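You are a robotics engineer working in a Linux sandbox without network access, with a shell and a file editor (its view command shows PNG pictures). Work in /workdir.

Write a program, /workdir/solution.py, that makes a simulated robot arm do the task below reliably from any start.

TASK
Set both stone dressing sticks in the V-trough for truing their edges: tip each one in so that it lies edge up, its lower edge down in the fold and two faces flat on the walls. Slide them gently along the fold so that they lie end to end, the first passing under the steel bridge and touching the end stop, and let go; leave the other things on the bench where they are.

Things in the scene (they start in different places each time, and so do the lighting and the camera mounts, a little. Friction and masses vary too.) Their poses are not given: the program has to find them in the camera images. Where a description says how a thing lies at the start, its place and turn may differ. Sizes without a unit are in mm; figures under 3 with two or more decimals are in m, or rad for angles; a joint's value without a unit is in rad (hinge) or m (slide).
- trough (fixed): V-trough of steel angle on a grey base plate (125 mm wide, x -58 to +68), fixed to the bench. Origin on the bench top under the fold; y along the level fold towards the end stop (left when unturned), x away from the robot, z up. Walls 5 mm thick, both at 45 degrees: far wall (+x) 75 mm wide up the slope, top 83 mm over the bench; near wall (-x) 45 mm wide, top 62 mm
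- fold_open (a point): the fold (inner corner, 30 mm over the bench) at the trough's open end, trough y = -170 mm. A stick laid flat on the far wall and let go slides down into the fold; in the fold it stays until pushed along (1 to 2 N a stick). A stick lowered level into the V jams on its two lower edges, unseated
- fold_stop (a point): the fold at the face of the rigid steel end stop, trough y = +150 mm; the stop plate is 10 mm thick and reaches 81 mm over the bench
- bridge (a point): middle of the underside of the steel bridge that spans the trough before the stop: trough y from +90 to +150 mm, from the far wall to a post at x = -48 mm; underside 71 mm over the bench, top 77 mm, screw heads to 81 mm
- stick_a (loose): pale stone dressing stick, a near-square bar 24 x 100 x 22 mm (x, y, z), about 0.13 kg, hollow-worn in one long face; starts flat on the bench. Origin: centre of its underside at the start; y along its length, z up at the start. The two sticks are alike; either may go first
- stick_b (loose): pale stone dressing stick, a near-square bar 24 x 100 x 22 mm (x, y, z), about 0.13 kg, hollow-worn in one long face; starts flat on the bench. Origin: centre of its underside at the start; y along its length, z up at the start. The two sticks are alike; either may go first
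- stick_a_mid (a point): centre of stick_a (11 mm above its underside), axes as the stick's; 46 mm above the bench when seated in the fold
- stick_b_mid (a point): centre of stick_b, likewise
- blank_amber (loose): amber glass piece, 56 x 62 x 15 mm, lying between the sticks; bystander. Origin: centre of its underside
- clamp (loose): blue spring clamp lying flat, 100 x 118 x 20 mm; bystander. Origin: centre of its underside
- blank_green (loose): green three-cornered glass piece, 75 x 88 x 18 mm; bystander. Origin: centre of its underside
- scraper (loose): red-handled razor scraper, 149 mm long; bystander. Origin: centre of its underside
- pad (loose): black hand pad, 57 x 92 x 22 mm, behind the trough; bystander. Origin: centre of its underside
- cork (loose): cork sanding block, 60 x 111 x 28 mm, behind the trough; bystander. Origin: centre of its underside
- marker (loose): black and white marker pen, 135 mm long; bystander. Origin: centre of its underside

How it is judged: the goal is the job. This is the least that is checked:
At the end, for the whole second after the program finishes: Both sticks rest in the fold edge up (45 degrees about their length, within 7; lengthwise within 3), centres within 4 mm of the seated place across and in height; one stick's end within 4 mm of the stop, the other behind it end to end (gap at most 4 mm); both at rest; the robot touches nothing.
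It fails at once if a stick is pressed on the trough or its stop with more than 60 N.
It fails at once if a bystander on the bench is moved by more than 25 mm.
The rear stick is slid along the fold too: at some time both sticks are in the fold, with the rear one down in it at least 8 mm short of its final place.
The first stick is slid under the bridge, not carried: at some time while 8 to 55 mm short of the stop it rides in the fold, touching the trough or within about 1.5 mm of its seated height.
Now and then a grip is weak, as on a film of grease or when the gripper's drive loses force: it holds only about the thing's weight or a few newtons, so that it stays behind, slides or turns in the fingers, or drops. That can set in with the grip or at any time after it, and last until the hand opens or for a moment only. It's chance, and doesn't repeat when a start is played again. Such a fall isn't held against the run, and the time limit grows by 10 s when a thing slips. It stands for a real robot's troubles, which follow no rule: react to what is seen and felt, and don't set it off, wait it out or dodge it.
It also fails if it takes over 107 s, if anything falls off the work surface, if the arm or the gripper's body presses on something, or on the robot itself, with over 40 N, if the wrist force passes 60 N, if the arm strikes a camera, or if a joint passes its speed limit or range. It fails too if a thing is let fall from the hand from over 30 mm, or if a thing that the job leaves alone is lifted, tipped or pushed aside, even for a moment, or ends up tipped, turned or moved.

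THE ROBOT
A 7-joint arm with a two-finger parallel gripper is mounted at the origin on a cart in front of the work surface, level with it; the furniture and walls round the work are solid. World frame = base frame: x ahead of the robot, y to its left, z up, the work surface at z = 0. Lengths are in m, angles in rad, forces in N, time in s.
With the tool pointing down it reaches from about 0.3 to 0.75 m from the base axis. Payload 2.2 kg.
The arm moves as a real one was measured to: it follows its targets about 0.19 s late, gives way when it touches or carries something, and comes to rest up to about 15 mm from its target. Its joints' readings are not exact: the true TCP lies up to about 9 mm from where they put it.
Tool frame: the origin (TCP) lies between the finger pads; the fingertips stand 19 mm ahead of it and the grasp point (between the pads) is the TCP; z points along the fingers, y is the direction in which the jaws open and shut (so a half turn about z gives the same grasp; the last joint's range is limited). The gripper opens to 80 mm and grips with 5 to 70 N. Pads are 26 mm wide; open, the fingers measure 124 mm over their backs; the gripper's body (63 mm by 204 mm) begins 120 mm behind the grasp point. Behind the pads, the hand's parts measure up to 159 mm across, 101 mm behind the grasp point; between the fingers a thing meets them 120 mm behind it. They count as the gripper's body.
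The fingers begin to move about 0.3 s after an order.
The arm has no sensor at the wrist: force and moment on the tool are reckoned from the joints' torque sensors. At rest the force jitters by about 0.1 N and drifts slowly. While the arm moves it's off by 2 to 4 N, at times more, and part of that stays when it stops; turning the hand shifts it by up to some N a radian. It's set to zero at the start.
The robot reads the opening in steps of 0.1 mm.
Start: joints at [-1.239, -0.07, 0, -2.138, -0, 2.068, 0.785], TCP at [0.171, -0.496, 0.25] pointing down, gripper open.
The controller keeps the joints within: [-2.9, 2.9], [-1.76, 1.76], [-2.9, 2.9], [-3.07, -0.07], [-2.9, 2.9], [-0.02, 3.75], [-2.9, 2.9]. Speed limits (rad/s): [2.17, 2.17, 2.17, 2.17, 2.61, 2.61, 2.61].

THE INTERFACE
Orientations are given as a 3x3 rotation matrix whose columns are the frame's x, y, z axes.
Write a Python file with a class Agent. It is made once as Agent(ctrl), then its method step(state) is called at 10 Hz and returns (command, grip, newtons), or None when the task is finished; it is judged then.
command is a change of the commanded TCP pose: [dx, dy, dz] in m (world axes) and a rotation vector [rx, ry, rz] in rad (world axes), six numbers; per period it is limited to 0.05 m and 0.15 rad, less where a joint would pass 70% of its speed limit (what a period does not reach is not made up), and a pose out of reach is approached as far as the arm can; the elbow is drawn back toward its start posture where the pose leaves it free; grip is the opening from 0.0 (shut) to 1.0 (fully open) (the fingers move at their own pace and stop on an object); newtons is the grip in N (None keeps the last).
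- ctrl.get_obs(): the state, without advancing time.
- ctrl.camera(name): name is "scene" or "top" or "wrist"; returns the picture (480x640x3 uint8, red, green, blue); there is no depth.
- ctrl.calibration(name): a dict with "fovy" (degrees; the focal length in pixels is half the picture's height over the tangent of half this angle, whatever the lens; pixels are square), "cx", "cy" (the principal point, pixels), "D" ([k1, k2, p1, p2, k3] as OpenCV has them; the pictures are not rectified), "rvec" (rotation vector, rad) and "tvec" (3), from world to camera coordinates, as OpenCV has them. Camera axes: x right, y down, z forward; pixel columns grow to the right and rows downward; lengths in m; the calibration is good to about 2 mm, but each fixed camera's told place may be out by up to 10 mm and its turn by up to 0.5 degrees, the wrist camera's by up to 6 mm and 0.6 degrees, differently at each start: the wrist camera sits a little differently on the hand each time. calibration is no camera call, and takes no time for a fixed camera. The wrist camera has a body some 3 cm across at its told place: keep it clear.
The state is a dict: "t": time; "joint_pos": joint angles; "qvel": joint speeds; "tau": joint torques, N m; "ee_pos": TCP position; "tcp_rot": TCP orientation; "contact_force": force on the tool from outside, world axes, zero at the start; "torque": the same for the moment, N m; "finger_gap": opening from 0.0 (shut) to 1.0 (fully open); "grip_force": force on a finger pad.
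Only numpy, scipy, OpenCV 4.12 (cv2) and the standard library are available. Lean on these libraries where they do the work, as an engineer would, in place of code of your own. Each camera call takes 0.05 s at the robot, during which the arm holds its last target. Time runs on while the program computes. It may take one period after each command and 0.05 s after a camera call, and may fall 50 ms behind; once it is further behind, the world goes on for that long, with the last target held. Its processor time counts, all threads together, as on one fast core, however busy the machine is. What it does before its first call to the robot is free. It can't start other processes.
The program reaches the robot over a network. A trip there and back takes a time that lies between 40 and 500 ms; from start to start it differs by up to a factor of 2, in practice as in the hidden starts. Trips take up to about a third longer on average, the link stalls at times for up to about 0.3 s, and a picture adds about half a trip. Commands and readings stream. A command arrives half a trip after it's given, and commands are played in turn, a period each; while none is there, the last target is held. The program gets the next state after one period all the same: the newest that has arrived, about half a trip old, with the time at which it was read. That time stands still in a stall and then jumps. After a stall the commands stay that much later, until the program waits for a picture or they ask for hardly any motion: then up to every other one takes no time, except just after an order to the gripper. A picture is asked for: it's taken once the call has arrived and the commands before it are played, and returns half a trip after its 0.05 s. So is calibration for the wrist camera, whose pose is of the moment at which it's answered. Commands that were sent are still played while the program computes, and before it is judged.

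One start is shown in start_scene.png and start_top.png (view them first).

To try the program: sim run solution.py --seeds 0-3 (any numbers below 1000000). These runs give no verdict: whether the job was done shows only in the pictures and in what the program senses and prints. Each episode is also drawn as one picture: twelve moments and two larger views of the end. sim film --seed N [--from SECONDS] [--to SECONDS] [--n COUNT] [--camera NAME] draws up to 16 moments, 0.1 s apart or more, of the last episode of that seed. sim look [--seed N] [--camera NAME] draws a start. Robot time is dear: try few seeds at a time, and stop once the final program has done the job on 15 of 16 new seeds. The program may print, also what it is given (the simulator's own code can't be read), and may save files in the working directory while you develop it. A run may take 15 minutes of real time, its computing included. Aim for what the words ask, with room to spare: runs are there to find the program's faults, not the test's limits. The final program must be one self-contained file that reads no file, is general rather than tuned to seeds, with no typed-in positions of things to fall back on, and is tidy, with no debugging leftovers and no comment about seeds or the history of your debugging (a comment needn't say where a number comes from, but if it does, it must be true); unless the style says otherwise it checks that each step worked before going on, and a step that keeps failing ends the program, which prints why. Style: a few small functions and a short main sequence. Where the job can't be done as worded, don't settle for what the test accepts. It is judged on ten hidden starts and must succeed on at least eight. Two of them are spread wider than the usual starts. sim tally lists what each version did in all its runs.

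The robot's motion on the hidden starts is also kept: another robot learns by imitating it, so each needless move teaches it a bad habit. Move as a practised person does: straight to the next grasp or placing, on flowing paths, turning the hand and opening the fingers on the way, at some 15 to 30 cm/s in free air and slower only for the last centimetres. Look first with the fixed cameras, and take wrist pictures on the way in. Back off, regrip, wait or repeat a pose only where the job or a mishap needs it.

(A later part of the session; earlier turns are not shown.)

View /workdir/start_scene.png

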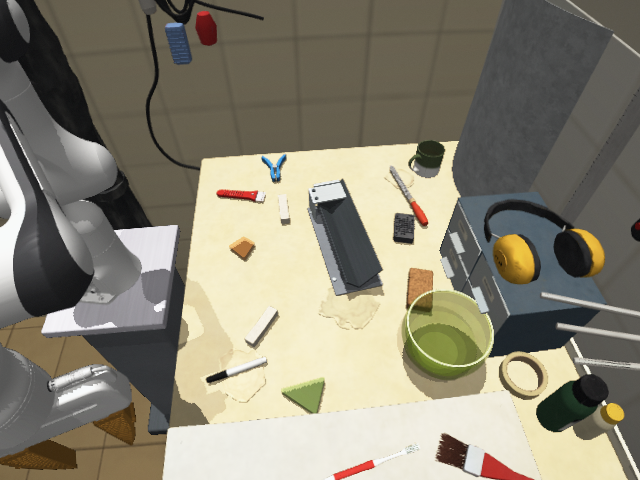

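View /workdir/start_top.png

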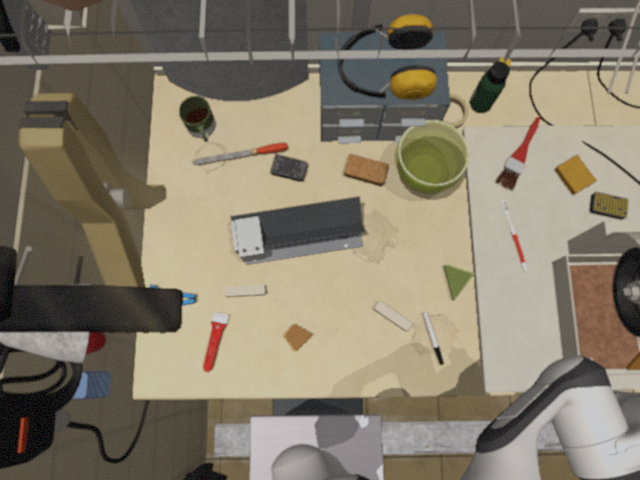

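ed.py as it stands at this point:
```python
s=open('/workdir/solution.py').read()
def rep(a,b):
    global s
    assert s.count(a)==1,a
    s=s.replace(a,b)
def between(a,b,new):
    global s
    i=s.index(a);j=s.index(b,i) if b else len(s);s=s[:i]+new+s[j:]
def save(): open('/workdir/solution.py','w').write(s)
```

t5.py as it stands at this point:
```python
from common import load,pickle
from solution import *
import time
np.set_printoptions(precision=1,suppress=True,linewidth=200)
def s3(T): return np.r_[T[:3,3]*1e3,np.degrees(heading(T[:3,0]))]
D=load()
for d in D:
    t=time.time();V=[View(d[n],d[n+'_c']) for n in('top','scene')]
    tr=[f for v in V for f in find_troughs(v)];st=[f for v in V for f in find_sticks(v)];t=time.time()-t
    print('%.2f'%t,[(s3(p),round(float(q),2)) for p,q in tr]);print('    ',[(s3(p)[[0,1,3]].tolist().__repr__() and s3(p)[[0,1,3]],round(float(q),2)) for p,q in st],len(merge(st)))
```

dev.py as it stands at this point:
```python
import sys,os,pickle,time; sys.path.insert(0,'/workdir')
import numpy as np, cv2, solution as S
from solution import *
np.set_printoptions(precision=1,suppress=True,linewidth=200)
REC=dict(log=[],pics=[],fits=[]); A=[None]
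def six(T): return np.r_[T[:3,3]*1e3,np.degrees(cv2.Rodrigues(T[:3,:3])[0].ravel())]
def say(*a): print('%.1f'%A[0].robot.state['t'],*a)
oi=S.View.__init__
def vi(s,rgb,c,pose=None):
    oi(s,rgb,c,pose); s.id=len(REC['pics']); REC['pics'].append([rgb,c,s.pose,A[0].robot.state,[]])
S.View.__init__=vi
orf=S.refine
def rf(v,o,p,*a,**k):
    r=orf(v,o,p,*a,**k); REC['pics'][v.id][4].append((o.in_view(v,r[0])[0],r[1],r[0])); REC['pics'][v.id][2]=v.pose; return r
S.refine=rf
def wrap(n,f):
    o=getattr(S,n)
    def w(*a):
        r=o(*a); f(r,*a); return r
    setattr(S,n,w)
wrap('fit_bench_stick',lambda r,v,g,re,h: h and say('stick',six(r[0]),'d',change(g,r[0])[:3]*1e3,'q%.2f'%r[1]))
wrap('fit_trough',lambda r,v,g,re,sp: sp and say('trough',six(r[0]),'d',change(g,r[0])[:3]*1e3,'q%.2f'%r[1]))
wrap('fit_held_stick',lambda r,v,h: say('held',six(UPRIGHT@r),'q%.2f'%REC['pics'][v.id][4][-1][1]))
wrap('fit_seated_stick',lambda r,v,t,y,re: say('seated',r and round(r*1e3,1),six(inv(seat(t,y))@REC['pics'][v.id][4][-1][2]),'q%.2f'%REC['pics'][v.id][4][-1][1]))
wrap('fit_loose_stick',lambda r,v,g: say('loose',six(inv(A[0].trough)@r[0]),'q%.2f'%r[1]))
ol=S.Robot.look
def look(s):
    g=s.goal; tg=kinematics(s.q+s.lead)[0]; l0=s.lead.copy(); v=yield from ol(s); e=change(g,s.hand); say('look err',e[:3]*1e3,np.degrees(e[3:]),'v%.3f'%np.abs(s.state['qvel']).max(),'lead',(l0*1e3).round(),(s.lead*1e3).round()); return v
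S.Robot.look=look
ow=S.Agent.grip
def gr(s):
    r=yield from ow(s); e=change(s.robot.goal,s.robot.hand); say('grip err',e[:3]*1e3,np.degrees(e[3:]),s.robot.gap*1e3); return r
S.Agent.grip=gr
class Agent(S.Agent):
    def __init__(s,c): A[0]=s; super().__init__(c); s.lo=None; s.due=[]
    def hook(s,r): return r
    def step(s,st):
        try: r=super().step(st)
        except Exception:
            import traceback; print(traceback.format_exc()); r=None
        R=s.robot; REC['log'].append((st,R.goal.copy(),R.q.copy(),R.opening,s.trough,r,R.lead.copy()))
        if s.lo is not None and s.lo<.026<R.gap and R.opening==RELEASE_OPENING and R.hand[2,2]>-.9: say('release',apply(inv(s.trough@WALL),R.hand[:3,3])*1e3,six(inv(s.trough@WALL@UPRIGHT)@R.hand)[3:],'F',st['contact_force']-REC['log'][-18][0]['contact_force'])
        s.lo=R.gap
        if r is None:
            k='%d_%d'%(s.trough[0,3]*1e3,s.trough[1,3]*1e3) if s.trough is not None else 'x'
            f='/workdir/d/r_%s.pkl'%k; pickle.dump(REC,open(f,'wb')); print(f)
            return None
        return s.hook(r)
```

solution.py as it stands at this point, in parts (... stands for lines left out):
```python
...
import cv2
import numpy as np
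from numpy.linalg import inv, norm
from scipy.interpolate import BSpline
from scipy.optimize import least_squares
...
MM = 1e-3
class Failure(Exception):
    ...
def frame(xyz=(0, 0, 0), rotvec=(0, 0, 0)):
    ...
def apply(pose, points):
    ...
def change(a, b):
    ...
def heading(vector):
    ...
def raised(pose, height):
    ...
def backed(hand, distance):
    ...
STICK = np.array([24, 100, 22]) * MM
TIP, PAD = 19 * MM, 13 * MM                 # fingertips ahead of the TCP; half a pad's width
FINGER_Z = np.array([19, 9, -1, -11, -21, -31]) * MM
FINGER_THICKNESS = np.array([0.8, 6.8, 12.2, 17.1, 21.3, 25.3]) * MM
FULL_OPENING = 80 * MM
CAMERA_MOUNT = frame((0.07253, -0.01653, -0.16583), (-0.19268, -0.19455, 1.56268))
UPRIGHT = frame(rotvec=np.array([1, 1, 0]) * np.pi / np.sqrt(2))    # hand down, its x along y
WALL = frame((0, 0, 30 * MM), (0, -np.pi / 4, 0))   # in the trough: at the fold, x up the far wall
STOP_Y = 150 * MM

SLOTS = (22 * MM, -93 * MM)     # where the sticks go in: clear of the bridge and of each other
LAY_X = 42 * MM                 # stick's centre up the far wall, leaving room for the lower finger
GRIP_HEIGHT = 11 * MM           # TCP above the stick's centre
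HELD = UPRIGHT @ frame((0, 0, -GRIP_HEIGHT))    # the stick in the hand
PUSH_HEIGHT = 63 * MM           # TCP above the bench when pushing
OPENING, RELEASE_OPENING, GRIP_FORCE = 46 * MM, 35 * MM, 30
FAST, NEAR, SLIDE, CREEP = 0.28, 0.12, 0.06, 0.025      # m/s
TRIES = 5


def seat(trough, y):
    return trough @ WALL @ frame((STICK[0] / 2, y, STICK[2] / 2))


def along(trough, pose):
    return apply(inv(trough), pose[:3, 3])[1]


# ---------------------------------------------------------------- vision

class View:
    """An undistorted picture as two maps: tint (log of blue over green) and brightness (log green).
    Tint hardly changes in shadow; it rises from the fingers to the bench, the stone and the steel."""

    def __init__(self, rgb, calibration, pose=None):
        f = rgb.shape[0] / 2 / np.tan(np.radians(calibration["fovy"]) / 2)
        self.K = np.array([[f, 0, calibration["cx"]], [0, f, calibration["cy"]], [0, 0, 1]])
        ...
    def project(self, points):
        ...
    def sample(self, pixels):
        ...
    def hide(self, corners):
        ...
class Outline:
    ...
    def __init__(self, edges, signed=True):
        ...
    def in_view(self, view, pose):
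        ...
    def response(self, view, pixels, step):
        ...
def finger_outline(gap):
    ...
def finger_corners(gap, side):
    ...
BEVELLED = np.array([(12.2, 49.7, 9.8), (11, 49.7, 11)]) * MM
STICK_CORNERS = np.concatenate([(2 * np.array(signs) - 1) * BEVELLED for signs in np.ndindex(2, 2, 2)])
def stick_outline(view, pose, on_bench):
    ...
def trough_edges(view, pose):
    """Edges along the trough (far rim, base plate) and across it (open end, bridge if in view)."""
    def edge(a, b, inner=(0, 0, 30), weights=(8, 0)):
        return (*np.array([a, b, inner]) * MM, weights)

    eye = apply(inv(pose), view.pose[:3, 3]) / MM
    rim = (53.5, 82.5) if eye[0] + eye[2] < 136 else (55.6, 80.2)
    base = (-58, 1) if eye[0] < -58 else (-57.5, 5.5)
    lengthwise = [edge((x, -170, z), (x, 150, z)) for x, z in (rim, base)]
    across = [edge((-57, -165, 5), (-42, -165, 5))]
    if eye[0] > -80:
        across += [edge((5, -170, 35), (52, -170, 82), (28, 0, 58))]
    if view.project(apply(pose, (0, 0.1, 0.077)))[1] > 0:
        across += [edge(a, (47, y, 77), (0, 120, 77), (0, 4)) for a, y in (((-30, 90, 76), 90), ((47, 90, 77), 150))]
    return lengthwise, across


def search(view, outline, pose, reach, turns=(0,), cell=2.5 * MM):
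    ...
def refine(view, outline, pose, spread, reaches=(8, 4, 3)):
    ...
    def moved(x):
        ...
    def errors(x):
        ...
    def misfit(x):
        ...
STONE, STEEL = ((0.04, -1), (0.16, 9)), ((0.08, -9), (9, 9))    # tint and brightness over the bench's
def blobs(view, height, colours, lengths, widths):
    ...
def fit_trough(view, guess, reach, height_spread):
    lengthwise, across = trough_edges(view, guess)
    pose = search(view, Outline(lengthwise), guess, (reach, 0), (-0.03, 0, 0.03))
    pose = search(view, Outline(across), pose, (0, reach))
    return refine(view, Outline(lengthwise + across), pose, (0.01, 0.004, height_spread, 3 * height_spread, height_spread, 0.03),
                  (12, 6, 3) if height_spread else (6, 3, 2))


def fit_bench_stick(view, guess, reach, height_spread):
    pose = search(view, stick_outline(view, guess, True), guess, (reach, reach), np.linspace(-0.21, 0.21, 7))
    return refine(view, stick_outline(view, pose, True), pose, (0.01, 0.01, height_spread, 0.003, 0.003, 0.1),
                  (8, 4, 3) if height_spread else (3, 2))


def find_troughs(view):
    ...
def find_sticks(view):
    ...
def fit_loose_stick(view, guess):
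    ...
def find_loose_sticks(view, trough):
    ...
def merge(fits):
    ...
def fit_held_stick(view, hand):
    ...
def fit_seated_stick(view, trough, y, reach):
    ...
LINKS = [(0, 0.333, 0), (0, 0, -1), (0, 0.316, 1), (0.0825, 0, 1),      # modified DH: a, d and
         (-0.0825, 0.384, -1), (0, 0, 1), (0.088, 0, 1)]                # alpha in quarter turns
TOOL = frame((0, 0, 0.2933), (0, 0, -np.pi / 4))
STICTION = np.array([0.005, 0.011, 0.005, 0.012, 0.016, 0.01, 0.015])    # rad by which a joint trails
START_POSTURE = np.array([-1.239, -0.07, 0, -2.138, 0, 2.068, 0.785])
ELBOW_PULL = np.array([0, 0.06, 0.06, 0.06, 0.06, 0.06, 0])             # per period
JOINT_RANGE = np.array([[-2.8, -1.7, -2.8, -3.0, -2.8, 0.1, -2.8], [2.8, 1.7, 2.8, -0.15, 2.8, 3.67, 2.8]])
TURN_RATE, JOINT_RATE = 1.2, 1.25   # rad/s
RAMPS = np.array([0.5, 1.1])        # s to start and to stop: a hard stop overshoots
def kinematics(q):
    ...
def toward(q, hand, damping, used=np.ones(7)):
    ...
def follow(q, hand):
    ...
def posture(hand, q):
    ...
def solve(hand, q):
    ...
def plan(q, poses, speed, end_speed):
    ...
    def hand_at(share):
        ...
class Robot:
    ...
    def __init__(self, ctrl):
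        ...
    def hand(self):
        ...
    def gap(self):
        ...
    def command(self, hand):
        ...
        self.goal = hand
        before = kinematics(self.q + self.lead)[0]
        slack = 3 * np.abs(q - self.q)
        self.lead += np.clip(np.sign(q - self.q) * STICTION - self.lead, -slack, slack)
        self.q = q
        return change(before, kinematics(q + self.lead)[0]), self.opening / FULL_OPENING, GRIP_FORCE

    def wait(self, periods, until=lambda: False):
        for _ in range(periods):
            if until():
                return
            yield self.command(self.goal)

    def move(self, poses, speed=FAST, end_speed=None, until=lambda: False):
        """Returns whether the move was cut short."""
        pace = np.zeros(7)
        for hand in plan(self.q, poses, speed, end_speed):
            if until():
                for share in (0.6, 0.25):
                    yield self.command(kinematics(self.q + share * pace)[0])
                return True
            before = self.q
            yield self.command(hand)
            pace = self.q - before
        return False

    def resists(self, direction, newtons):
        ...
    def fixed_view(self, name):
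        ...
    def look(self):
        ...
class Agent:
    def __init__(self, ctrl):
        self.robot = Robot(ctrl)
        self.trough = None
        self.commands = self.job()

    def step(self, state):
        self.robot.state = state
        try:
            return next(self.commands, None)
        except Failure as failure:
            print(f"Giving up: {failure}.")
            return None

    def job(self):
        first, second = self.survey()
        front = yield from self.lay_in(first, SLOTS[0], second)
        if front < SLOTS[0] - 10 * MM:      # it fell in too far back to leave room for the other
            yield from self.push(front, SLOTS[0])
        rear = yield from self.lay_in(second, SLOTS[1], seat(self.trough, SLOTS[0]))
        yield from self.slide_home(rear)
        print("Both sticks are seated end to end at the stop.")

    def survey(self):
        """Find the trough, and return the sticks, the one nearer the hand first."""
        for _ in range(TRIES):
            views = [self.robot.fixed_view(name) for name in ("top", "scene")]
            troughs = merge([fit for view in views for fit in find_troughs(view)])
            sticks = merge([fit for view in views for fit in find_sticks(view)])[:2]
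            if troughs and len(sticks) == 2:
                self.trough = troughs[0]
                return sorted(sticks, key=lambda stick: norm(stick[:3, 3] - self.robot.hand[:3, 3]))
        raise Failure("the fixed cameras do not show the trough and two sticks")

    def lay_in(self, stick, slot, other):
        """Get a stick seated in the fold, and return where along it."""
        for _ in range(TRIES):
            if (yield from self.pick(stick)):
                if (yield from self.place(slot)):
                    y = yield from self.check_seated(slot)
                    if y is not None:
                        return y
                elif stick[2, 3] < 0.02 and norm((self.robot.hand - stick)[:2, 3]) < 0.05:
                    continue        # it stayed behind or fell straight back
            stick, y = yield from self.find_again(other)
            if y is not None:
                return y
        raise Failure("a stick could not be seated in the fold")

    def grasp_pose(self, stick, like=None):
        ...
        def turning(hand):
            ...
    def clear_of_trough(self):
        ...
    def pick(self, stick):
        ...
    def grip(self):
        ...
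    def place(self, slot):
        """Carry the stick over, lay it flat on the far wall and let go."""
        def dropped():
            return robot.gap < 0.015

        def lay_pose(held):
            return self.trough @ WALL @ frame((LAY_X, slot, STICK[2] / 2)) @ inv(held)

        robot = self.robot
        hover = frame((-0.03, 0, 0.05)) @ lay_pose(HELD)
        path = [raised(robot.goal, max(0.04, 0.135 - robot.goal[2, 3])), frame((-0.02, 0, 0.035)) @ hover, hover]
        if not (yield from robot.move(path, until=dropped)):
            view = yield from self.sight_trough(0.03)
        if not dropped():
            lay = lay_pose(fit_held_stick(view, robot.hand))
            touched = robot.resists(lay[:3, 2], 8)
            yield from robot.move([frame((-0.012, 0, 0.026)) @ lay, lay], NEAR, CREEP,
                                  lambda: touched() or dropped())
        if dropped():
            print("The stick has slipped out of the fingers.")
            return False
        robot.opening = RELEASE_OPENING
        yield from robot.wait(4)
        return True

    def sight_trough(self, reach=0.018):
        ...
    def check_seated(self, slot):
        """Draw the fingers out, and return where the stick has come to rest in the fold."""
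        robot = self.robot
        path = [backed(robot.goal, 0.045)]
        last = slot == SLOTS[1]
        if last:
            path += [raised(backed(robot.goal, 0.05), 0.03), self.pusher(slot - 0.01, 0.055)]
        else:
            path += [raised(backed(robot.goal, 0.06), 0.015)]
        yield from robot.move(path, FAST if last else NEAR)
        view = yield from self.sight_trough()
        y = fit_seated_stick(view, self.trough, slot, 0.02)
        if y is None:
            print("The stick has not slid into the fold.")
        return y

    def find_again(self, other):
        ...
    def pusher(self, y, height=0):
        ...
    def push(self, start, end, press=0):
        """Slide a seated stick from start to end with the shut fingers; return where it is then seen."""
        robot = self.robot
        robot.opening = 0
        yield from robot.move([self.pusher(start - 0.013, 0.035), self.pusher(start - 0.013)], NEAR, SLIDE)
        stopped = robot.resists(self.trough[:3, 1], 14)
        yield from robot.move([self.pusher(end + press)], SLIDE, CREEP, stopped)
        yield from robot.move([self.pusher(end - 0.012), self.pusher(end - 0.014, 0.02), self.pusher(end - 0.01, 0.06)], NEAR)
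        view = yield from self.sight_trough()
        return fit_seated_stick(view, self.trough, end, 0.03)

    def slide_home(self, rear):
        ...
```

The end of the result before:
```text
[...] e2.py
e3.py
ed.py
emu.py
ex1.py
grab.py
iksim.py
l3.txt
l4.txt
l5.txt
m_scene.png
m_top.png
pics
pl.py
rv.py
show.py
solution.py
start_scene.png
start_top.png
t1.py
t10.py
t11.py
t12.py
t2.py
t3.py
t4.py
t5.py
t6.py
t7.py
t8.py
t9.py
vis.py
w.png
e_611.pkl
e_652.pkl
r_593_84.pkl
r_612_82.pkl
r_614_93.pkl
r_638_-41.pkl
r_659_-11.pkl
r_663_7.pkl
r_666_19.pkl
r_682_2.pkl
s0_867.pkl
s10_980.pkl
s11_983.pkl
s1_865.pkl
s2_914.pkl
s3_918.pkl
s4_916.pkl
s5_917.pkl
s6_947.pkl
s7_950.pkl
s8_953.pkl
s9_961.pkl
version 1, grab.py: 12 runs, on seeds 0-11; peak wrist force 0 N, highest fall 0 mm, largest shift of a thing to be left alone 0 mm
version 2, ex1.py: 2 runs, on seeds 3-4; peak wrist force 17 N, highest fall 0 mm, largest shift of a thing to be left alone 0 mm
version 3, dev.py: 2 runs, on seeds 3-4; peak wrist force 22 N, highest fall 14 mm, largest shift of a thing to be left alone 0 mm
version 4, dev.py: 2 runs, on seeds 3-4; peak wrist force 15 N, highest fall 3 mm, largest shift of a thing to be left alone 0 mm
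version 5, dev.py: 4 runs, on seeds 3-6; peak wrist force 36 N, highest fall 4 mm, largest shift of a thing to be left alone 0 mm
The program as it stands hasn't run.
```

```bash
cd /workdir && sed -n 286,414p solution.py
```

View /workdir/start_scene.png

```text
    return [fit for fit in fits if fit[1] > 0.6]


def merge(fits):
    """Average the sightings of one thing; the best attested things come first."""
    things = []
    for pose, quality in sorted(fits, key=lambda fit: -fit[1]):
        twin = next((thing for thing in things if norm(thing[0][:3, 3] - pose[:3, 3]) < 0.045), None)
        if twin is None:
            things.append([pose.copy(), quality])
        else:
            twin[0][:3, 3] = (twin[0][:3, 3] + pose[:3, 3]) / 2
            twin[1] += quality
    return [pose for pose, _ in sorted(things, key=lambda thing: -thing[1])]


def fit_held_stick(view, hand):
    """The stick's pose in the hand, where it may have slid between the pads."""
    guess = hand @ HELD
    outline = stick_outline(view, guess, False)
    pose, quality = refine(view, outline, search(view, outline, guess, (0, 0.03)),
                           (0.0003, 0.01, 0.003, 0.01, 0.002, 0.002), (12, 6, 3))
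    return inv(hand) @ pose if quality > 0.5 else HELD


def fit_seated_stick(view, trough, y, reach):
    """Where along the fold a stick is seated, or None if none is near y."""
    guess = seat(trough, y)
    pose = search(view, stick_outline(view, guess, False), guess, (0, reach))
    pose, quality = refine(view, stick_outline(view, pose, False), pose, (0.001, 0.01, 0.001, 0.005, 0.01, 0.01))
    y = along(trough, pose)
    error = change(seat(trough, y), pose)
    return y if quality > 0.6 and norm(error[:3]) < 4.5 * MM else None


# ---------------------------------------------------------------- arm

LINKS = [(0, 0.333, 0), (0, 0, -1), (0, 0.316, 1), (0.0825, 0, 1),      # modified DH: a, d and
         (-0.0825, 0.384, -1), (0, 0, 1), (0.088, 0, 1)]                # alpha in quarter turns
TOOL = frame((0, 0, 0.2933), (0, 0, -np.pi / 4))
STICTION = np.array([0.005, 0.011, 0.005, 0.012, 0.016, 0.01, 0.015])    # rad by which a joint trails
START_POSTURE = np.array([-1.239, -0.07, 0, -2.138, 0, 2.068, 0.785])
ELBOW_PULL = np.array([0, 0.06, 0.06, 0.06, 0.06, 0.06, 0])             # per period
JOINT_RANGE = np.array([[-2.8, -1.7, -2.8, -3.0, -2.8, 0.1, -2.8], [2.8, 1.7, 2.8, -0.15, 2.8, 3.67, 2.8]])
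TURN_RATE, JOINT_RATE = 1.2, 1.25   # rad/s
RAMPS = np.array([0.5, 1.1])        # s to start and to stop: a hard stop overshoots


def kinematics(q):
    """The TCP's pose and the seven joints' frames."""
    pose, joints = np.eye(4), []
    for (a, d, twist), c, s in zip(LINKS, np.cos(q), np.sin(q)):
        flat = 1 - abs(twist)
        pose = pose @ np.array([[c, -s, 0, a], [s * flat, c * flat, -twist, -d * twist],
                                [s * twist, c * twist, flat, d * flat], [0, 0, 0, 1]])
        joints.append(pose)
    return pose @ TOOL, np.array(joints)


def toward(q, hand, damping, used=np.ones(7)):
    """The least change of the used joints toward a pose, and the joints' null direction."""
    pose, joints = kinematics(q)
    axes = joints[:, :3, 2]
    jacobian = np.c_[np.cross(axes, pose[:3, 3] - joints[:, :3, 3]), axes].T
    null, jacobian = np.linalg.svd(jacobian)[2][-1], jacobian * used
    softness = np.diag([1e-6] * 3 + [damping ** 2] * 3)
    return jacobian.T @ np.linalg.solve(jacobian @ jacobian.T + softness, change(pose, hand)), null


def follow(q, hand):
    """The joints one period on, as the controller will choose them. The hand's turn, but not its
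    place, gives way where the wrist is nearly straight or a joint nears the end of its range."""
    step, null = toward(q, hand, 0.25)
    wanted = q + step + null * (null @ (ELBOW_PULL * (START_POSTURE - q)))
    wanted += toward(wanted, hand, 0.25)[0]
    allowed = np.clip(wanted, *JOINT_RANGE)
    step = allowed + toward(allowed, hand, 0.25, allowed == wanted)[0] - q
    return q + step / max(1, np.abs(step).max() / 0.135)


def posture(hand, q):
    """Rough joints for a pose reached from q, with the wrist not flipped."""
    bearing = heading(backed(hand, 0.3)[:3, 3])
    swivel = q[2] + 0.45 * (bearing - q[0] - q[2])
    roll = (bearing - heading(hand[:3, 0]) + np.pi / 4 + np.pi) % (2 * np.pi) - np.pi
    return np.array([bearing - swivel, 0.2, swivel, -2.4, 0, 2.6 + 1.1 * np.arccos(min(1, -hand[2, 2])), roll])


def solve(hand, q):
    """Joints for a pose: those nearest q if the pose is near q's, else those nearest its posture."""
    if norm(change(kinematics(q)[0], hand) * [3, 3, 3, 1, 1, 1]) > 0.45:
        q = posture(hand, q)
    for _ in range(8):
        q = q + toward(q, hand, 0.03)[0]
    return q


def plan(q, poses, speed, end_speed):
    """A pose for each period of a smooth path that rounds the poses and ends at the last, slowing
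    to end_speed for its last 15 mm. The hand's attitude comes from interpolated joints, which
    keeps the wrist from flipping where tilting the hand stretches it straight."""
    def hand_at(share):
        knot = spline(share)
        hand = kinematics(knot[:7])[0]
        hand[:3, 3] = knot[7:]
        return hand

    knots = [np.r_[q, kinematics(q)[0][:3, 3]]]
    for pose in poses:
        knots.append(np.r_[solve(pose, knots[-1][:7]), pose[:3, 3]])
    degree = min(2, len(poses))
    spline = BSpline(np.r_[[0] * degree, np.linspace(0, 1, len(knots) - degree + 1), [1] * degree], knots, degree)
    shares = np.linspace(0, 1, 50)
    hands = [hand_at(share) for share in shares]
    steps = np.array([change(a, b) for a, b in zip(hands, hands[1:])])
    lengths = norm(steps[:, :3], axis=1)
    speeds = np.interp(np.cumsum(lengths[::-1])[::-1], (0.015, 0.035), (end_speed or speed, speed))
    joints = spline(shares)[:, :7]
    swings = np.abs(np.diff(joints, axis=0))
    wrist_rate = np.interp(np.abs(joints[1:, 5] - np.pi), (0.12, 0.35), (0.65, JOINT_RATE))
    times = np.cumsum([0, *np.max([lengths / speeds, norm(steps[:, 3:], axis=1) / TURN_RATE,
                                   swings.max(axis=1) / JOINT_RATE, swings[:, 5] / wrist_rate], axis=0)])
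    rise, fall = RAMPS * (1 if speed > NEAR else 0.5)
    periods = int(10 * (times[-1] + (rise + fall) / 2)) + 1
    t = (np.arange(periods) + 0.5) / 10
    pace = np.sin(np.pi / 2 * np.minimum(t / rise, 1)) ** 2 * np.sin(np.pi / 2 * np.minimum(t[::-1] / fall, 1)) ** 2
    return [hand_at(share) for share in np.interp(np.cumsum(pace) / pace.sum() * times[-1], times, shares)]
```

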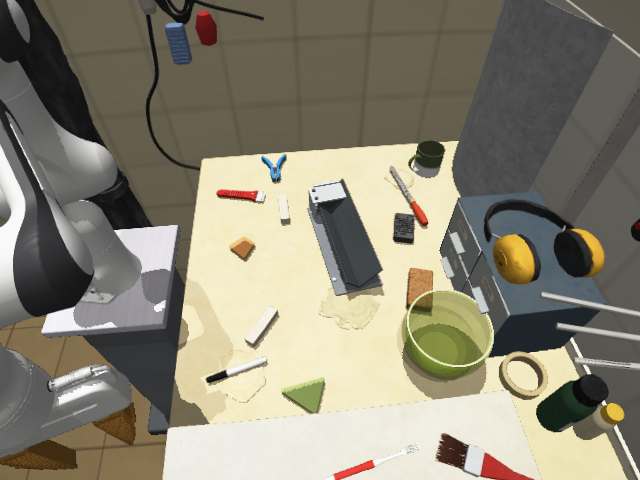

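```bash
cd /workdir && cp solution.py v5.py && cat > e4.py <<'EOF'
from ed import *
rep('''SLOTS = (22 * MM, -93 * MM)     # where the sticks go in: clear of the bridge and of each other
''','''FIRST_SLOT = 25 * MM            # where along the fold the first stick goes in, clear of the bridge
SPACING = 113 * MM              # the second goes in this far behind it
''')
between('def seat(trough','def along','''def seat(trough, y):
    """A stick seated in the fold, on whichever faces."""
    half = (STICK[0] + STICK[2]) / 4
    return trough @ WALL @ frame((half, y, half))


def jammed(trough, y):
    """A stick caught level on its two lower edges."""
    return trough @ frame((0, y, WALL[2, 3] + (STICK[0] + STICK[2]) / 2))


''')
rep('''    across = [edge((-57, -165, 5), (-42, -165, 5))]
    if eye[0] > -80:
        across += [edge((5, -170, 35), (52, -170, 82), (28, 0, 58))]
''','''    across = []
    if eye[0] > -80:
        across += [edge((-57, -165, 5), (-42, -165, 5)), edge((5, -170, 35), (52, -170, 82), (28, 0, 58))]
''')
rep('''"""Edges along the trough (far rim, base plate) and across it (open end, bridge if in view)."""''',
'''"""Edges along the trough (far rim, base plate) and across it (open end, bridge; if in view)."""''')
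rep('''        across += [edge(a, (47, y, 77), (0, 120, 77), (0, 4)) for a, y in (((-30, 90, 76), 90), ((47, 90, 77), 150))]
''','''        across += [edge(end, (47, 90, 77), (0, 120, 77), (0, 4)) for end in ((-30, 90, 76), (47, 150, 77))]
''')
between('''    pose = search(view, Outline(across), pose''','def fit_bench','''    if across:
        pose = search(view, Outline(across), pose, (0, reach))
    spread = (0.01, 0.004, height_spread, 3 * height_spread, height_spread, 0.03)
    return refine(view, Outline(lengthwise + across), pose, spread, (12, 6, 3) if height_spread else (6, 3, 2))


''')
between('def fit_seated_stick','# ------------------------------------------------------------'+'---- arm','''def fit_seated_stick(view, trough, y, reach):
    """Where along the fold a stick is seated, or None if none is near y."""
    def fit(guess):
        pose = search(view, stick_outline(view, guess, False), guess, (0, reach))
        return refine(view, stick_outline(view, pose, False), pose, (0.001, 0.01, 0.001, 0.005, 0.01, 0.01))

    pose, quality = fit(seat(trough, y))
    rival = fit(jammed(trough, y))[1]
    y = along(trough, pose)
    return y if quality > max(0.55, rival) and norm((pose - seat(trough, y))[:3, 3]) < 6 * MM else None


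''')
rep('def plan(q, poses, speed, end_speed):','def plan(q, poses, speed, end_speed, brisk):')
rep('''    rise, fall = RAMPS * (1 if speed > NEAR else 0.5)
''','''    rise, fall = RAMPS * (1 if speed > NEAR else 0.5) * (0.15 if brisk else 1, 1)
''')
rep('until=lambda: False):\n        """Returns whether','until=lambda: False, brisk=False):\n        """Returns whether')
rep('plan(self.q, poses, speed, end_speed):','plan(self.q, poses, speed, end_speed, brisk):')
between('    def job(self)','    def survey','''    def job(self):
        first, second = self.survey()
        self.front = yield from self.lay_in(first, second)
        if self.front < 0:      # it fell in too far back to leave room for the other
            self.front = yield from self.push(self.front, FIRST_SLOT)
        rear = yield from self.lay_in(second, seat(self.trough, self.front))
        yield from self.slide_home(rear)
        print("Both sticks are seated end to end at the stop.")

''')
rep('''        self.trough = None
''','''        self.trough = None
        self.front = None       # where along the fold the first stick lies, once it is in
''')
rep('''    def lay_in(self, stick, slot, other):
        """Get a stick seated in the fold, and return where along it."""
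''','''    def lay_in(self, stick, other):
        """Get a stick seated in the fold, and return where along it."""
        slot = FIRST_SLOT if self.front is None else self.front - SPACING
''')
rep('''            view = yield from self.sight_trough(0.03)
        if not dropped():
''','''            view = yield from self.sight_trough(0.03)
            seen = self.front and fit_seated_stick(view, self.trough, self.front, 0.03)
            if seen:        # the bridge is out of view, so the first stick is the landmark
                self.trough = self.trough @ frame((0, seen - self.front, 0))
        if not dropped():
''')
between('''        """Draw the fingers out''','''        view = yield from self.sight_trough()
        y = fit''','''        """Draw the fingers out, and return where the stick has come to rest in the fold.
        The stick leans on the lower finger, which would roll it over if it left slowly."""
        robot = self.robot
        out = frame(-0.012 * (self.trough @ WALL)[:3, 0]) @ backed(robot.goal, 0.05)
        if self.front is None:
            path = [out, raised(backed(out, 0.02), 0.025)]
        else:
            path = [out, raised(out, 0.04), self.pusher(slot - 0.01, 0.055)]
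        yield from robot.move(path, brisk=True)
''')
between('''        yield from robot.move([self.pusher(end - 0.012)''',None,'''        lookout = self.pusher(end + 0.02, 0.11)
        yield from robot.move([self.pusher(end - 0.012), self.pusher(end - 0.014, 0.04), lookout], end_speed=NEAR)
        view = yield from self.sight_trough()
        y = fit_seated_stick(view, self.trough, end, 0.03)
        if y is None:
            raise Failure("the pushed stick is no longer seated in the fold")
        return y

    def slide_home(self, rear):
        home = STOP_Y - 1.5 * STICK[1]
        for attempt in range(TRIES):
            rear = yield from self.push(rear, home, press=(9 + 4 * attempt) * MM)
            if rear > home - 3 * MM:
                return
            print(f"The sticks are {(home - rear) / MM:.1f} mm short.")
        raise Failure("the sticks do not reach the stop")
''')
rep('robot.resists(self.trough[:3, 1], 14)','robot.resists(self.trough[:3, 1], 11)')
save()
EOF
python3 e4.py && python3 - <<'EOF'
s=open('/workdir/dev.py').read()
s=s.replace("""six(inv(seat(t,y))@REC['pics'][v.id][4][-1][2]),'q%.2f'%REC['pics'][v.id][4][-1][1]))""","""six(inv(seat(t,y))@REC['pics'][v.id][4][-2][2]),'q%.2f rival %.2f'%(REC['pics'][v.id][4][-2][1],REC['pics'][v.id][4][-1][1])))""")
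open('/workdir/dev.py','w').write(s)
EOF
export OMP_NUM_THREADS=1; python3 t5.py 2>&1 | tail -30; sim run dev.py --seeds 6-7
```

```text
0.11 [(array([637.3, -55.8,   0. ,  -9.7]), 0.99), (array([650. , -68.8,   0. ,  -9.6]), 0.88)]
     [(array([530.5, 234.8, -73.4]), 1.0), (array([485.5, -30.4, -67.5]), 1.0), (array([541.3, 221.8, -74.1]), 1.0), (array([496.4, -43.4, -65.7]), 1.0)] 2
0.13 [(array([678.3, -26.4,   0. , -11.3]), 1.0), (array([672.1, -18.6,   0. , -11.3]), 0.88)]
     [(array([525.8, 128.2, -86.8]), 1.0), (array([ 475.5, -197.9,  -55.4]), 1.0), (array([ 328.2, -230.6,  -44.8]), 0.65), (array([516.4, 138.4, -88. ]), 1.0), (array([ 466.7, -191.3,  -54.4]), 1.0)] 3
0.12 [(array([620.7,  -8.9,   0. ,  -1.4]), 1.0), (array([607.3,  -2.5,   0. ,  -1.2]), 1.0)]
     [(array([491.2, 158.9,  86.6]), 1.0), (array([ 371.6, -220.3,   26.3]), 1.0), (array([477.3, 164. ,  86.6]), 1.0), (array([ 360.2, -213.3,   25.8]), 1.0)] 2
0.13 [(array([606.4,  81.1,   0. ,  -9.9]), 1.0), (array([607.1,  82.6,   0. ,  -8.5]), 0.87)]
     [(array([465.6, 136.8,  59.9]), 1.0), (array([ 460.4, -127.7,   -2.4]), 1.0), (array([464.2, 139.4,  58.8]), 1.0), (array([ 459.1, -120.8,   -1.9]), 1.0)] 2
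0.13 [(array([628.2, -35.1,   0. ,  -5.6]), 0.87), (array([632.1, -35.7,   0. ,  -4.5]), 0.99)]
     [(array([498.8,  67.6,  75.4]), 1.0), (array([497.9, -88.8, -14.1]), 1.0), (array([496.3,  66.3,  74.4]), 1.0), (array([499.5, -87.9, -11.8]), 0.98)] 2
0.12 [(array([646.2,  17. ,   0. , -10.2]), 0.96), (array([651.5,  19.4,   0. ,  -8.9]), 0.88)]
     [(array([426.1, 101.1,  55.9]), 1.0), (array([488.6, -72.9,  55.1]), 1.0), (array([423.7, 102.1,  55.2]), 0.89), (array([488.5, -72. ,  54.1]), 0.95)] 2
0.10 [(array([676.7,   5.2,   0. ,  -2.3]), 1.0), (array([679.4,  15. ,   0. ,  -2.3]), 1.0)]
     [(array([559.1, 221.1,   8.4]), 1.0), (array([ 377.6, -222.2,   66.1]), 1.0), (array([560.5, 232.5,   7.4]), 1.0), (array([ 377.9, -211.2,   65.2]), 1.0)] 2
0.11 [(array([614.1, 128.4,   0. ,  -5.9]), 1.0), (array([609. , 131.3,   0. ,  -6.1]), 0.97)]
     [(array([495.8,  88.5, -13.7]), 1.0), (array([455. , -65. ,  81.6]), 1.0), (array([488.8,  94. , -11.5]), 0.99), (array([446.9, -60.2,  82.2]), 1.0)] 2
0.13 [(array([611.2,  40.7,   0. ,   6.1]), 1.0), (array([620.2,  39.5,   0. ,   6.8]), 0.99)]
     [(array([430.6, 235.1,  62.5]), 0.8), (array([ 470.1, -139.3,  -68.5]), 1.0), (array([438.7, 232.9,  59.5]), 0.77), (array([ 480. , -131.8,  -59.9]), 0.77)] 2
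0.11 [(array([597. ,  22.5,   0. ,  -0.3]), 1.0), (array([582. ,  29.8,   0. ,   0.1]), 1.0)]
     [(array([423.1, 173.1,  82.9]), 1.0), (array([ 418.2, -166.8,   43.2]), 1.0), (array([405.1, 179.9,  84. ]), 1.0), (array([ 401.7, -160.9,   42.3]), 1.0)] 2
0.12 [(array([595.2,   4.9,   0. ,  -7.7]), 1.0), (array([602.8,  12.8,   0. ,  -7.6]), 0.88)]
     [(array([431. , 166.8,  23.8]), 1.0), (array([ 427.7, -105.7,   48.5]), 1.0), (array([434.9, 177.7,  22.9]), 1.0), (array([430.6, -96.9,  46.8]), 1.0)] 2
0.12 [(array([619.5, -41.1,   0. , -10.6]), 1.0), (array([624. , -44.9,   0. , -10.3]), 0.96)]
     [(array([380.1, 184. , -57. ]), 1.0), (array([ 487.3, -240. ,    4.6]), 1.0), (array([382.6, 178.2, -57. ]), 1.0), (array([ 490.3, -243.1,    3.5]), 1.0)] 2
seed 6: ran (52.44 s, 0.3 s of it while the program computed)
  peaks (forces smoothed over 0.04 s; joint_speed as a share of its limit): {'wrist_N': 6.93, 'joint_speed': 0.7}
  printed:
    4.8 look err [-8.4  4.5 -6.8] [0.9 1.1 0.1] v0.019 lead [  5.  11.  -5. -12. -16.  10.  15.] [  4.   9.  -4.  -9. -17.  12.  17.]
    4.8 stick [ 379.9 -222.2   11.9   -0.     0.    67.5] d [ 2.2 -5.6  0.9] q1.00
    7.2 grip err [ 5.7 -4.   5.9] [-0.6 -0.9  0.1] 22.706086956521737
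    10.9 look err [-22.  -29.4   3.1] [ 7.   3.9 -8. ] v0.060 lead [  5.  11.  -5.  12. -16.  10.  15.] [  7.  14.  -4.  14. -21.  12.  10.]
    10.9 trough [689.2   7.9   5.9  -1.1  -0.   -2.2] d [11.5 -2.2  5.9] q0.82
    10.9 held [ -0.4  -7.5 -18.    0.6  -0.   -0.1] q0.78
    13.6 release [36.1 31.4 33.7] [ 0.6 -0.6  0.3] F [-0.8 -1.   2.6]
    15.0 look err [-2.1 -3.3 -1.1] [ 0.4 -0.3 -1. ] v0.012 lead [  5. -11.  -5. -12.  11. -10.  -6.] [  4. -11.  -4.  -9.  -7. -13.  10.]
    15.0 trough [686.3  11.7   3.9  -1.4  -0.   -2. ] d [-2.9  3.8 -2. ] q0.88
    15.0 seated None [  0.3 -11.3  -0.   -0.   -0.1  -0.2] q0.71 rival 0.87
    The stick has not slid into the fold.
    18.4 look err [-2.5 -0.8  0.8] [ 0.1 -0.4  0.3] v0.017 lead [ -5.  11.   5.  12. -16. -10.  15.] [ -4.  12.   4.  15. -15. -12.  16.]
    18.4 loose [-2.4  3.6 55.7  1.2  2.8 -0. ] q1.00
    18.4 seated None [-0.4 -0.2 -1.4 -0.   0.3 -0.1] q0.94 rival 1.00
    20.5 look err [-6.5 -1.3 -6.1] [-0.1  1.1 -0.3] v0.008 lead [ -5.  11.   5.  -5. -16.  10.   4.] [ -4.   8.   4.  -3. -14.  13.  12.]
    20.5 loose [-2.5  3.6 53.9  1.5  3.3 -0.1] q1.00
    22.8 grip err [-0.7 -0.4  0.6] [-0.1  0.4  0.2] 22.37217391304348
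    26.0 look err [1.5 0.9 3.6] [-0.1  0.4  0.1] v0.014 lead [-5. 11.  5. 12.  6. 10.  5.] [-5. 13.  4. 10. 12. 13. -2.]
    26.0 trough [685.8  10.5   3.2  -1.2  -0.   -2.2] d [-0.5 -1.2 -0.7] q0.69
    26.0 held [ -0.2   2.6 -12.6   0.1   0.1   0.1] q1.00
    28.5 release [45.5 18.9 27.9] [-0.3 -0.9 -0.3] F [-0.1 -0.2 -0.3]
    30.1 look err [ 5.  -1.6  1.6] [ 0.3 -1.  -0.5] v0.006 lead [  3. -11.   0. -12.  16. -10. -15.] [ -4. -14.   4. -14.  14. -13. -16.]
    30.1 trough [684.8  11.1   2.6  -1.2  -0.1  -2.2] d [-0.9  0.6 -0.6] q0.89
    30.1 seated 21.3 [-1.  -3.7 -0.7  0.1  0.6 -0.2] q0.76 rival 0.65
    33.3 look err [4.7 2.  4.6] [ 0.4 -1.   0.4] v0.007 lead [ -5.   9.   5.  10. -16.  10.  15.] [ -4.   7.   4.  10. -14.   7.  16.]
    33.3 stick [569.  220.7  13.2   0.   -0.   10.1] d [ 9.2 -6.2  2.2] q1.00
    35.6 grip err [-1.8 -0.3  3. ] [-0.1  0.4  0.3] 22.37217391304348
    39.1 look err [-7.3 -0.4 -4.9] [ 0.2  1.7 -0.5] v0.031 lead [ -5.  10.   5.  10.  16.   8. -15.] [ -4.  10.   4.   9.  15.   7. -14.]
    39.1 trough [682.1  11.2   3.1  -0.5  -0.1  -1.6] d [-2.7  0.1  0.5] q0.98
    39.1 seated None [-1.5  1.2 -1.   0.1  0.7 -0.6] q0.56 rival 0.60
    39.1 held [ -0.2   2.  -13.3   0.4   0.    0.1] q0.83
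    41.7 release [ 43.  -94.6  27.1] [-0.  -0.4  0.2] F [-0.2 -0.3  1.5]
    44.4 look err [0.6 0.  2.9] [-0.4 -1.1 -0.1] v0.003 lead [ -4.  11.   2.  12.  16. -10. -15.] [ -2.  14.   0.  16.  15. -13. -15.]
    44.4 trough [680.7  -0.2  -1.8  -1.2  -0.   -2.1] d [ -1.4 -11.4  -4.9] q1.00
    44.4 seated -91.4 [-0.4  0.3  3.8 -0.   0.  -0.1] q0.94 rival 0.42
    50.9 look err [ 8.9  3.3 10.8] [ 0.3 -1.4  0.6] v0.005 lead [  5. -11.   1.  12.   1. -10.  15.] [  5. -10.  -3.   8.   1. -11.  17.]
    50.9 trough [683.7  -0.8  -1.5  -1.1  -0.   -2.4] d [ 3.  -0.6  0.3] q0.98
    50.9 seated -2.3 [-1.6 -2.3  2.7 -0.   0.1  0. ] q0.68 rival 0.39
    Both sticks are seated end to end at the stop.
    /workdir/d/r_683_0.pkl
seed 7: ran (37.81 s, 0.18 s of it while the program computed)
  peaks (forces smoothed over 0.04 s; joint_speed as a share of its limit): {'wrist_N': 6.3, 'joint_speed': 0.7}
  printed:
    5.0 look err [-2.1 -0.7 -0.4] [0.2 0.  0.1] v0.044 lead [  5.  11.  -5.   9. -16.  10.  15.] [  4.  12.  -4.  10. -18.  10.  18.]
    5.0 stick [457.3 -68.5  12.8   0.   -0.1  83.8] d [ 6.3 -5.9  1.8] q1.00
    7.3 grip err [ 1.6 -1.1  1.6] [-0.1 -0.1  0. ] 22.706086956521737
    10.9 look err [-4.3 -0.6 -9.6] [0.1 1.  0. ] v0.073 lead [  5.  11.  -5.   6. -16.  -9.  15.] [  4.   8.  -4.  -2. -12.  -7.  10.]
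    10.9 trough [622.4 127.1   5.   -2.2   0.   -5.3] d [11.2 -2.9  5. ] q0.92
    10.9 held [ -0.1  -2.8 -13.2   0.5   0.    0.1] q1.00
    13.4 release [40.4 28.6 27. ] [ 0.1 -0.3 -0.4] F [0.5 0.8 1.5]
    14.8 look err [5.7 3.  7.3] [ 0.8 -0.9  0. ] v0.033 lead [  5.  -1.  -5.  12.  16. -10. -15.] [  7.  12.  -7.   9.  18. -12. -16.]
    14.8 trough [621.  128.6   2.8  -1.9  -0.   -5.5] d [-1.4  1.5 -2.2] q0.93
    14.8 seated 37.2 [ 1.  12.2  1.  -0.  -1.1 -0. ] q0.91 rival 0.79
    17.6 look err [5.4 1.3 2.8] [-0.6 -1.6  0.6] v0.145 lead [-5.  7.  5.  8. -4. 10. 15.] [ -5.  -0.   4.   9. -11.   7.  10.]
    17.6 stick [500.8  85.8  13.5  -0.    0.  -12. ] d [ 8.6 -5.5  2.5] q1.00
    19.9 grip err [1.6 1.  2.3] [-0.1  0.   0.1] 22.706086956521737
    23.1 look err [-32.6  30.2   8.3] [ 8.2 11.6  2.5] v0.027 lead [  5.  11.  -5.  12.   3. -10.   1.] [  7.  14.  -7.  14. -10. -13.  15.]
    23.1 trough [615.6 129.1   0.9  -0.7  -0.1  -4.9] d [-5.4  0.5 -2. ] q1.00
    23.1 seated 23.5 [  0.9 -13.7   2.1  -0.   -1.   -0.4] q0.77 rival 0.56
    23.1 held [-0.5 -0.  -8.4 -0.4 -0.   0.1] q0.80
    26.9 release [ 46.5 -71.3  26.3] [-0.1  1.4  0.2] F [ 0.9 -2.1 -0. ]
    30.2 look err [7.2 4.2 7.4] [ 0.5 -1.6 -0.2] v0.043 lead [  5.   8.  -5.  12.  16.  -9. -15.] [  4.   5.  -4.  12.  11. -10. -14.]
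    30.2 trough [619.8 122.3  -2.4  -1.   -0.1  -5.1] d [ 5.4  6.9 -3.4] q1.00
    30.2 seated -81.3 [-0.6 -5.5  2.7 -0.   0.1 -0.1] q0.65 rival 0.37
    36.3 look err [4.8 0.9 8.5] [ 0.5 -0.9 -0.1] v0.003 lead [  5. -11.  -5.  12.  16. -10.  13.] [  4.  -8.  -4.  10.  13. -10.  12.]
    36.3 trough [621.3 121.7  -2.8  -0.9  -0.1  -5.4] d [ 1.5 -0.6 -0.4] q0.98
    36.3 seated -1.7 [-0.6 -1.7  2.6 -0.   0.  -0.2] q0.70 rival 0.57
    Both sticks are seated end to end at the stop.
    /workdir/d/r_621_121.pkl
seed 6 drawn, picture: /workdir/pics/film_24_6.png
seed 7 drawn, picture: /workdir/pics/film_24_7.png
2 run
```

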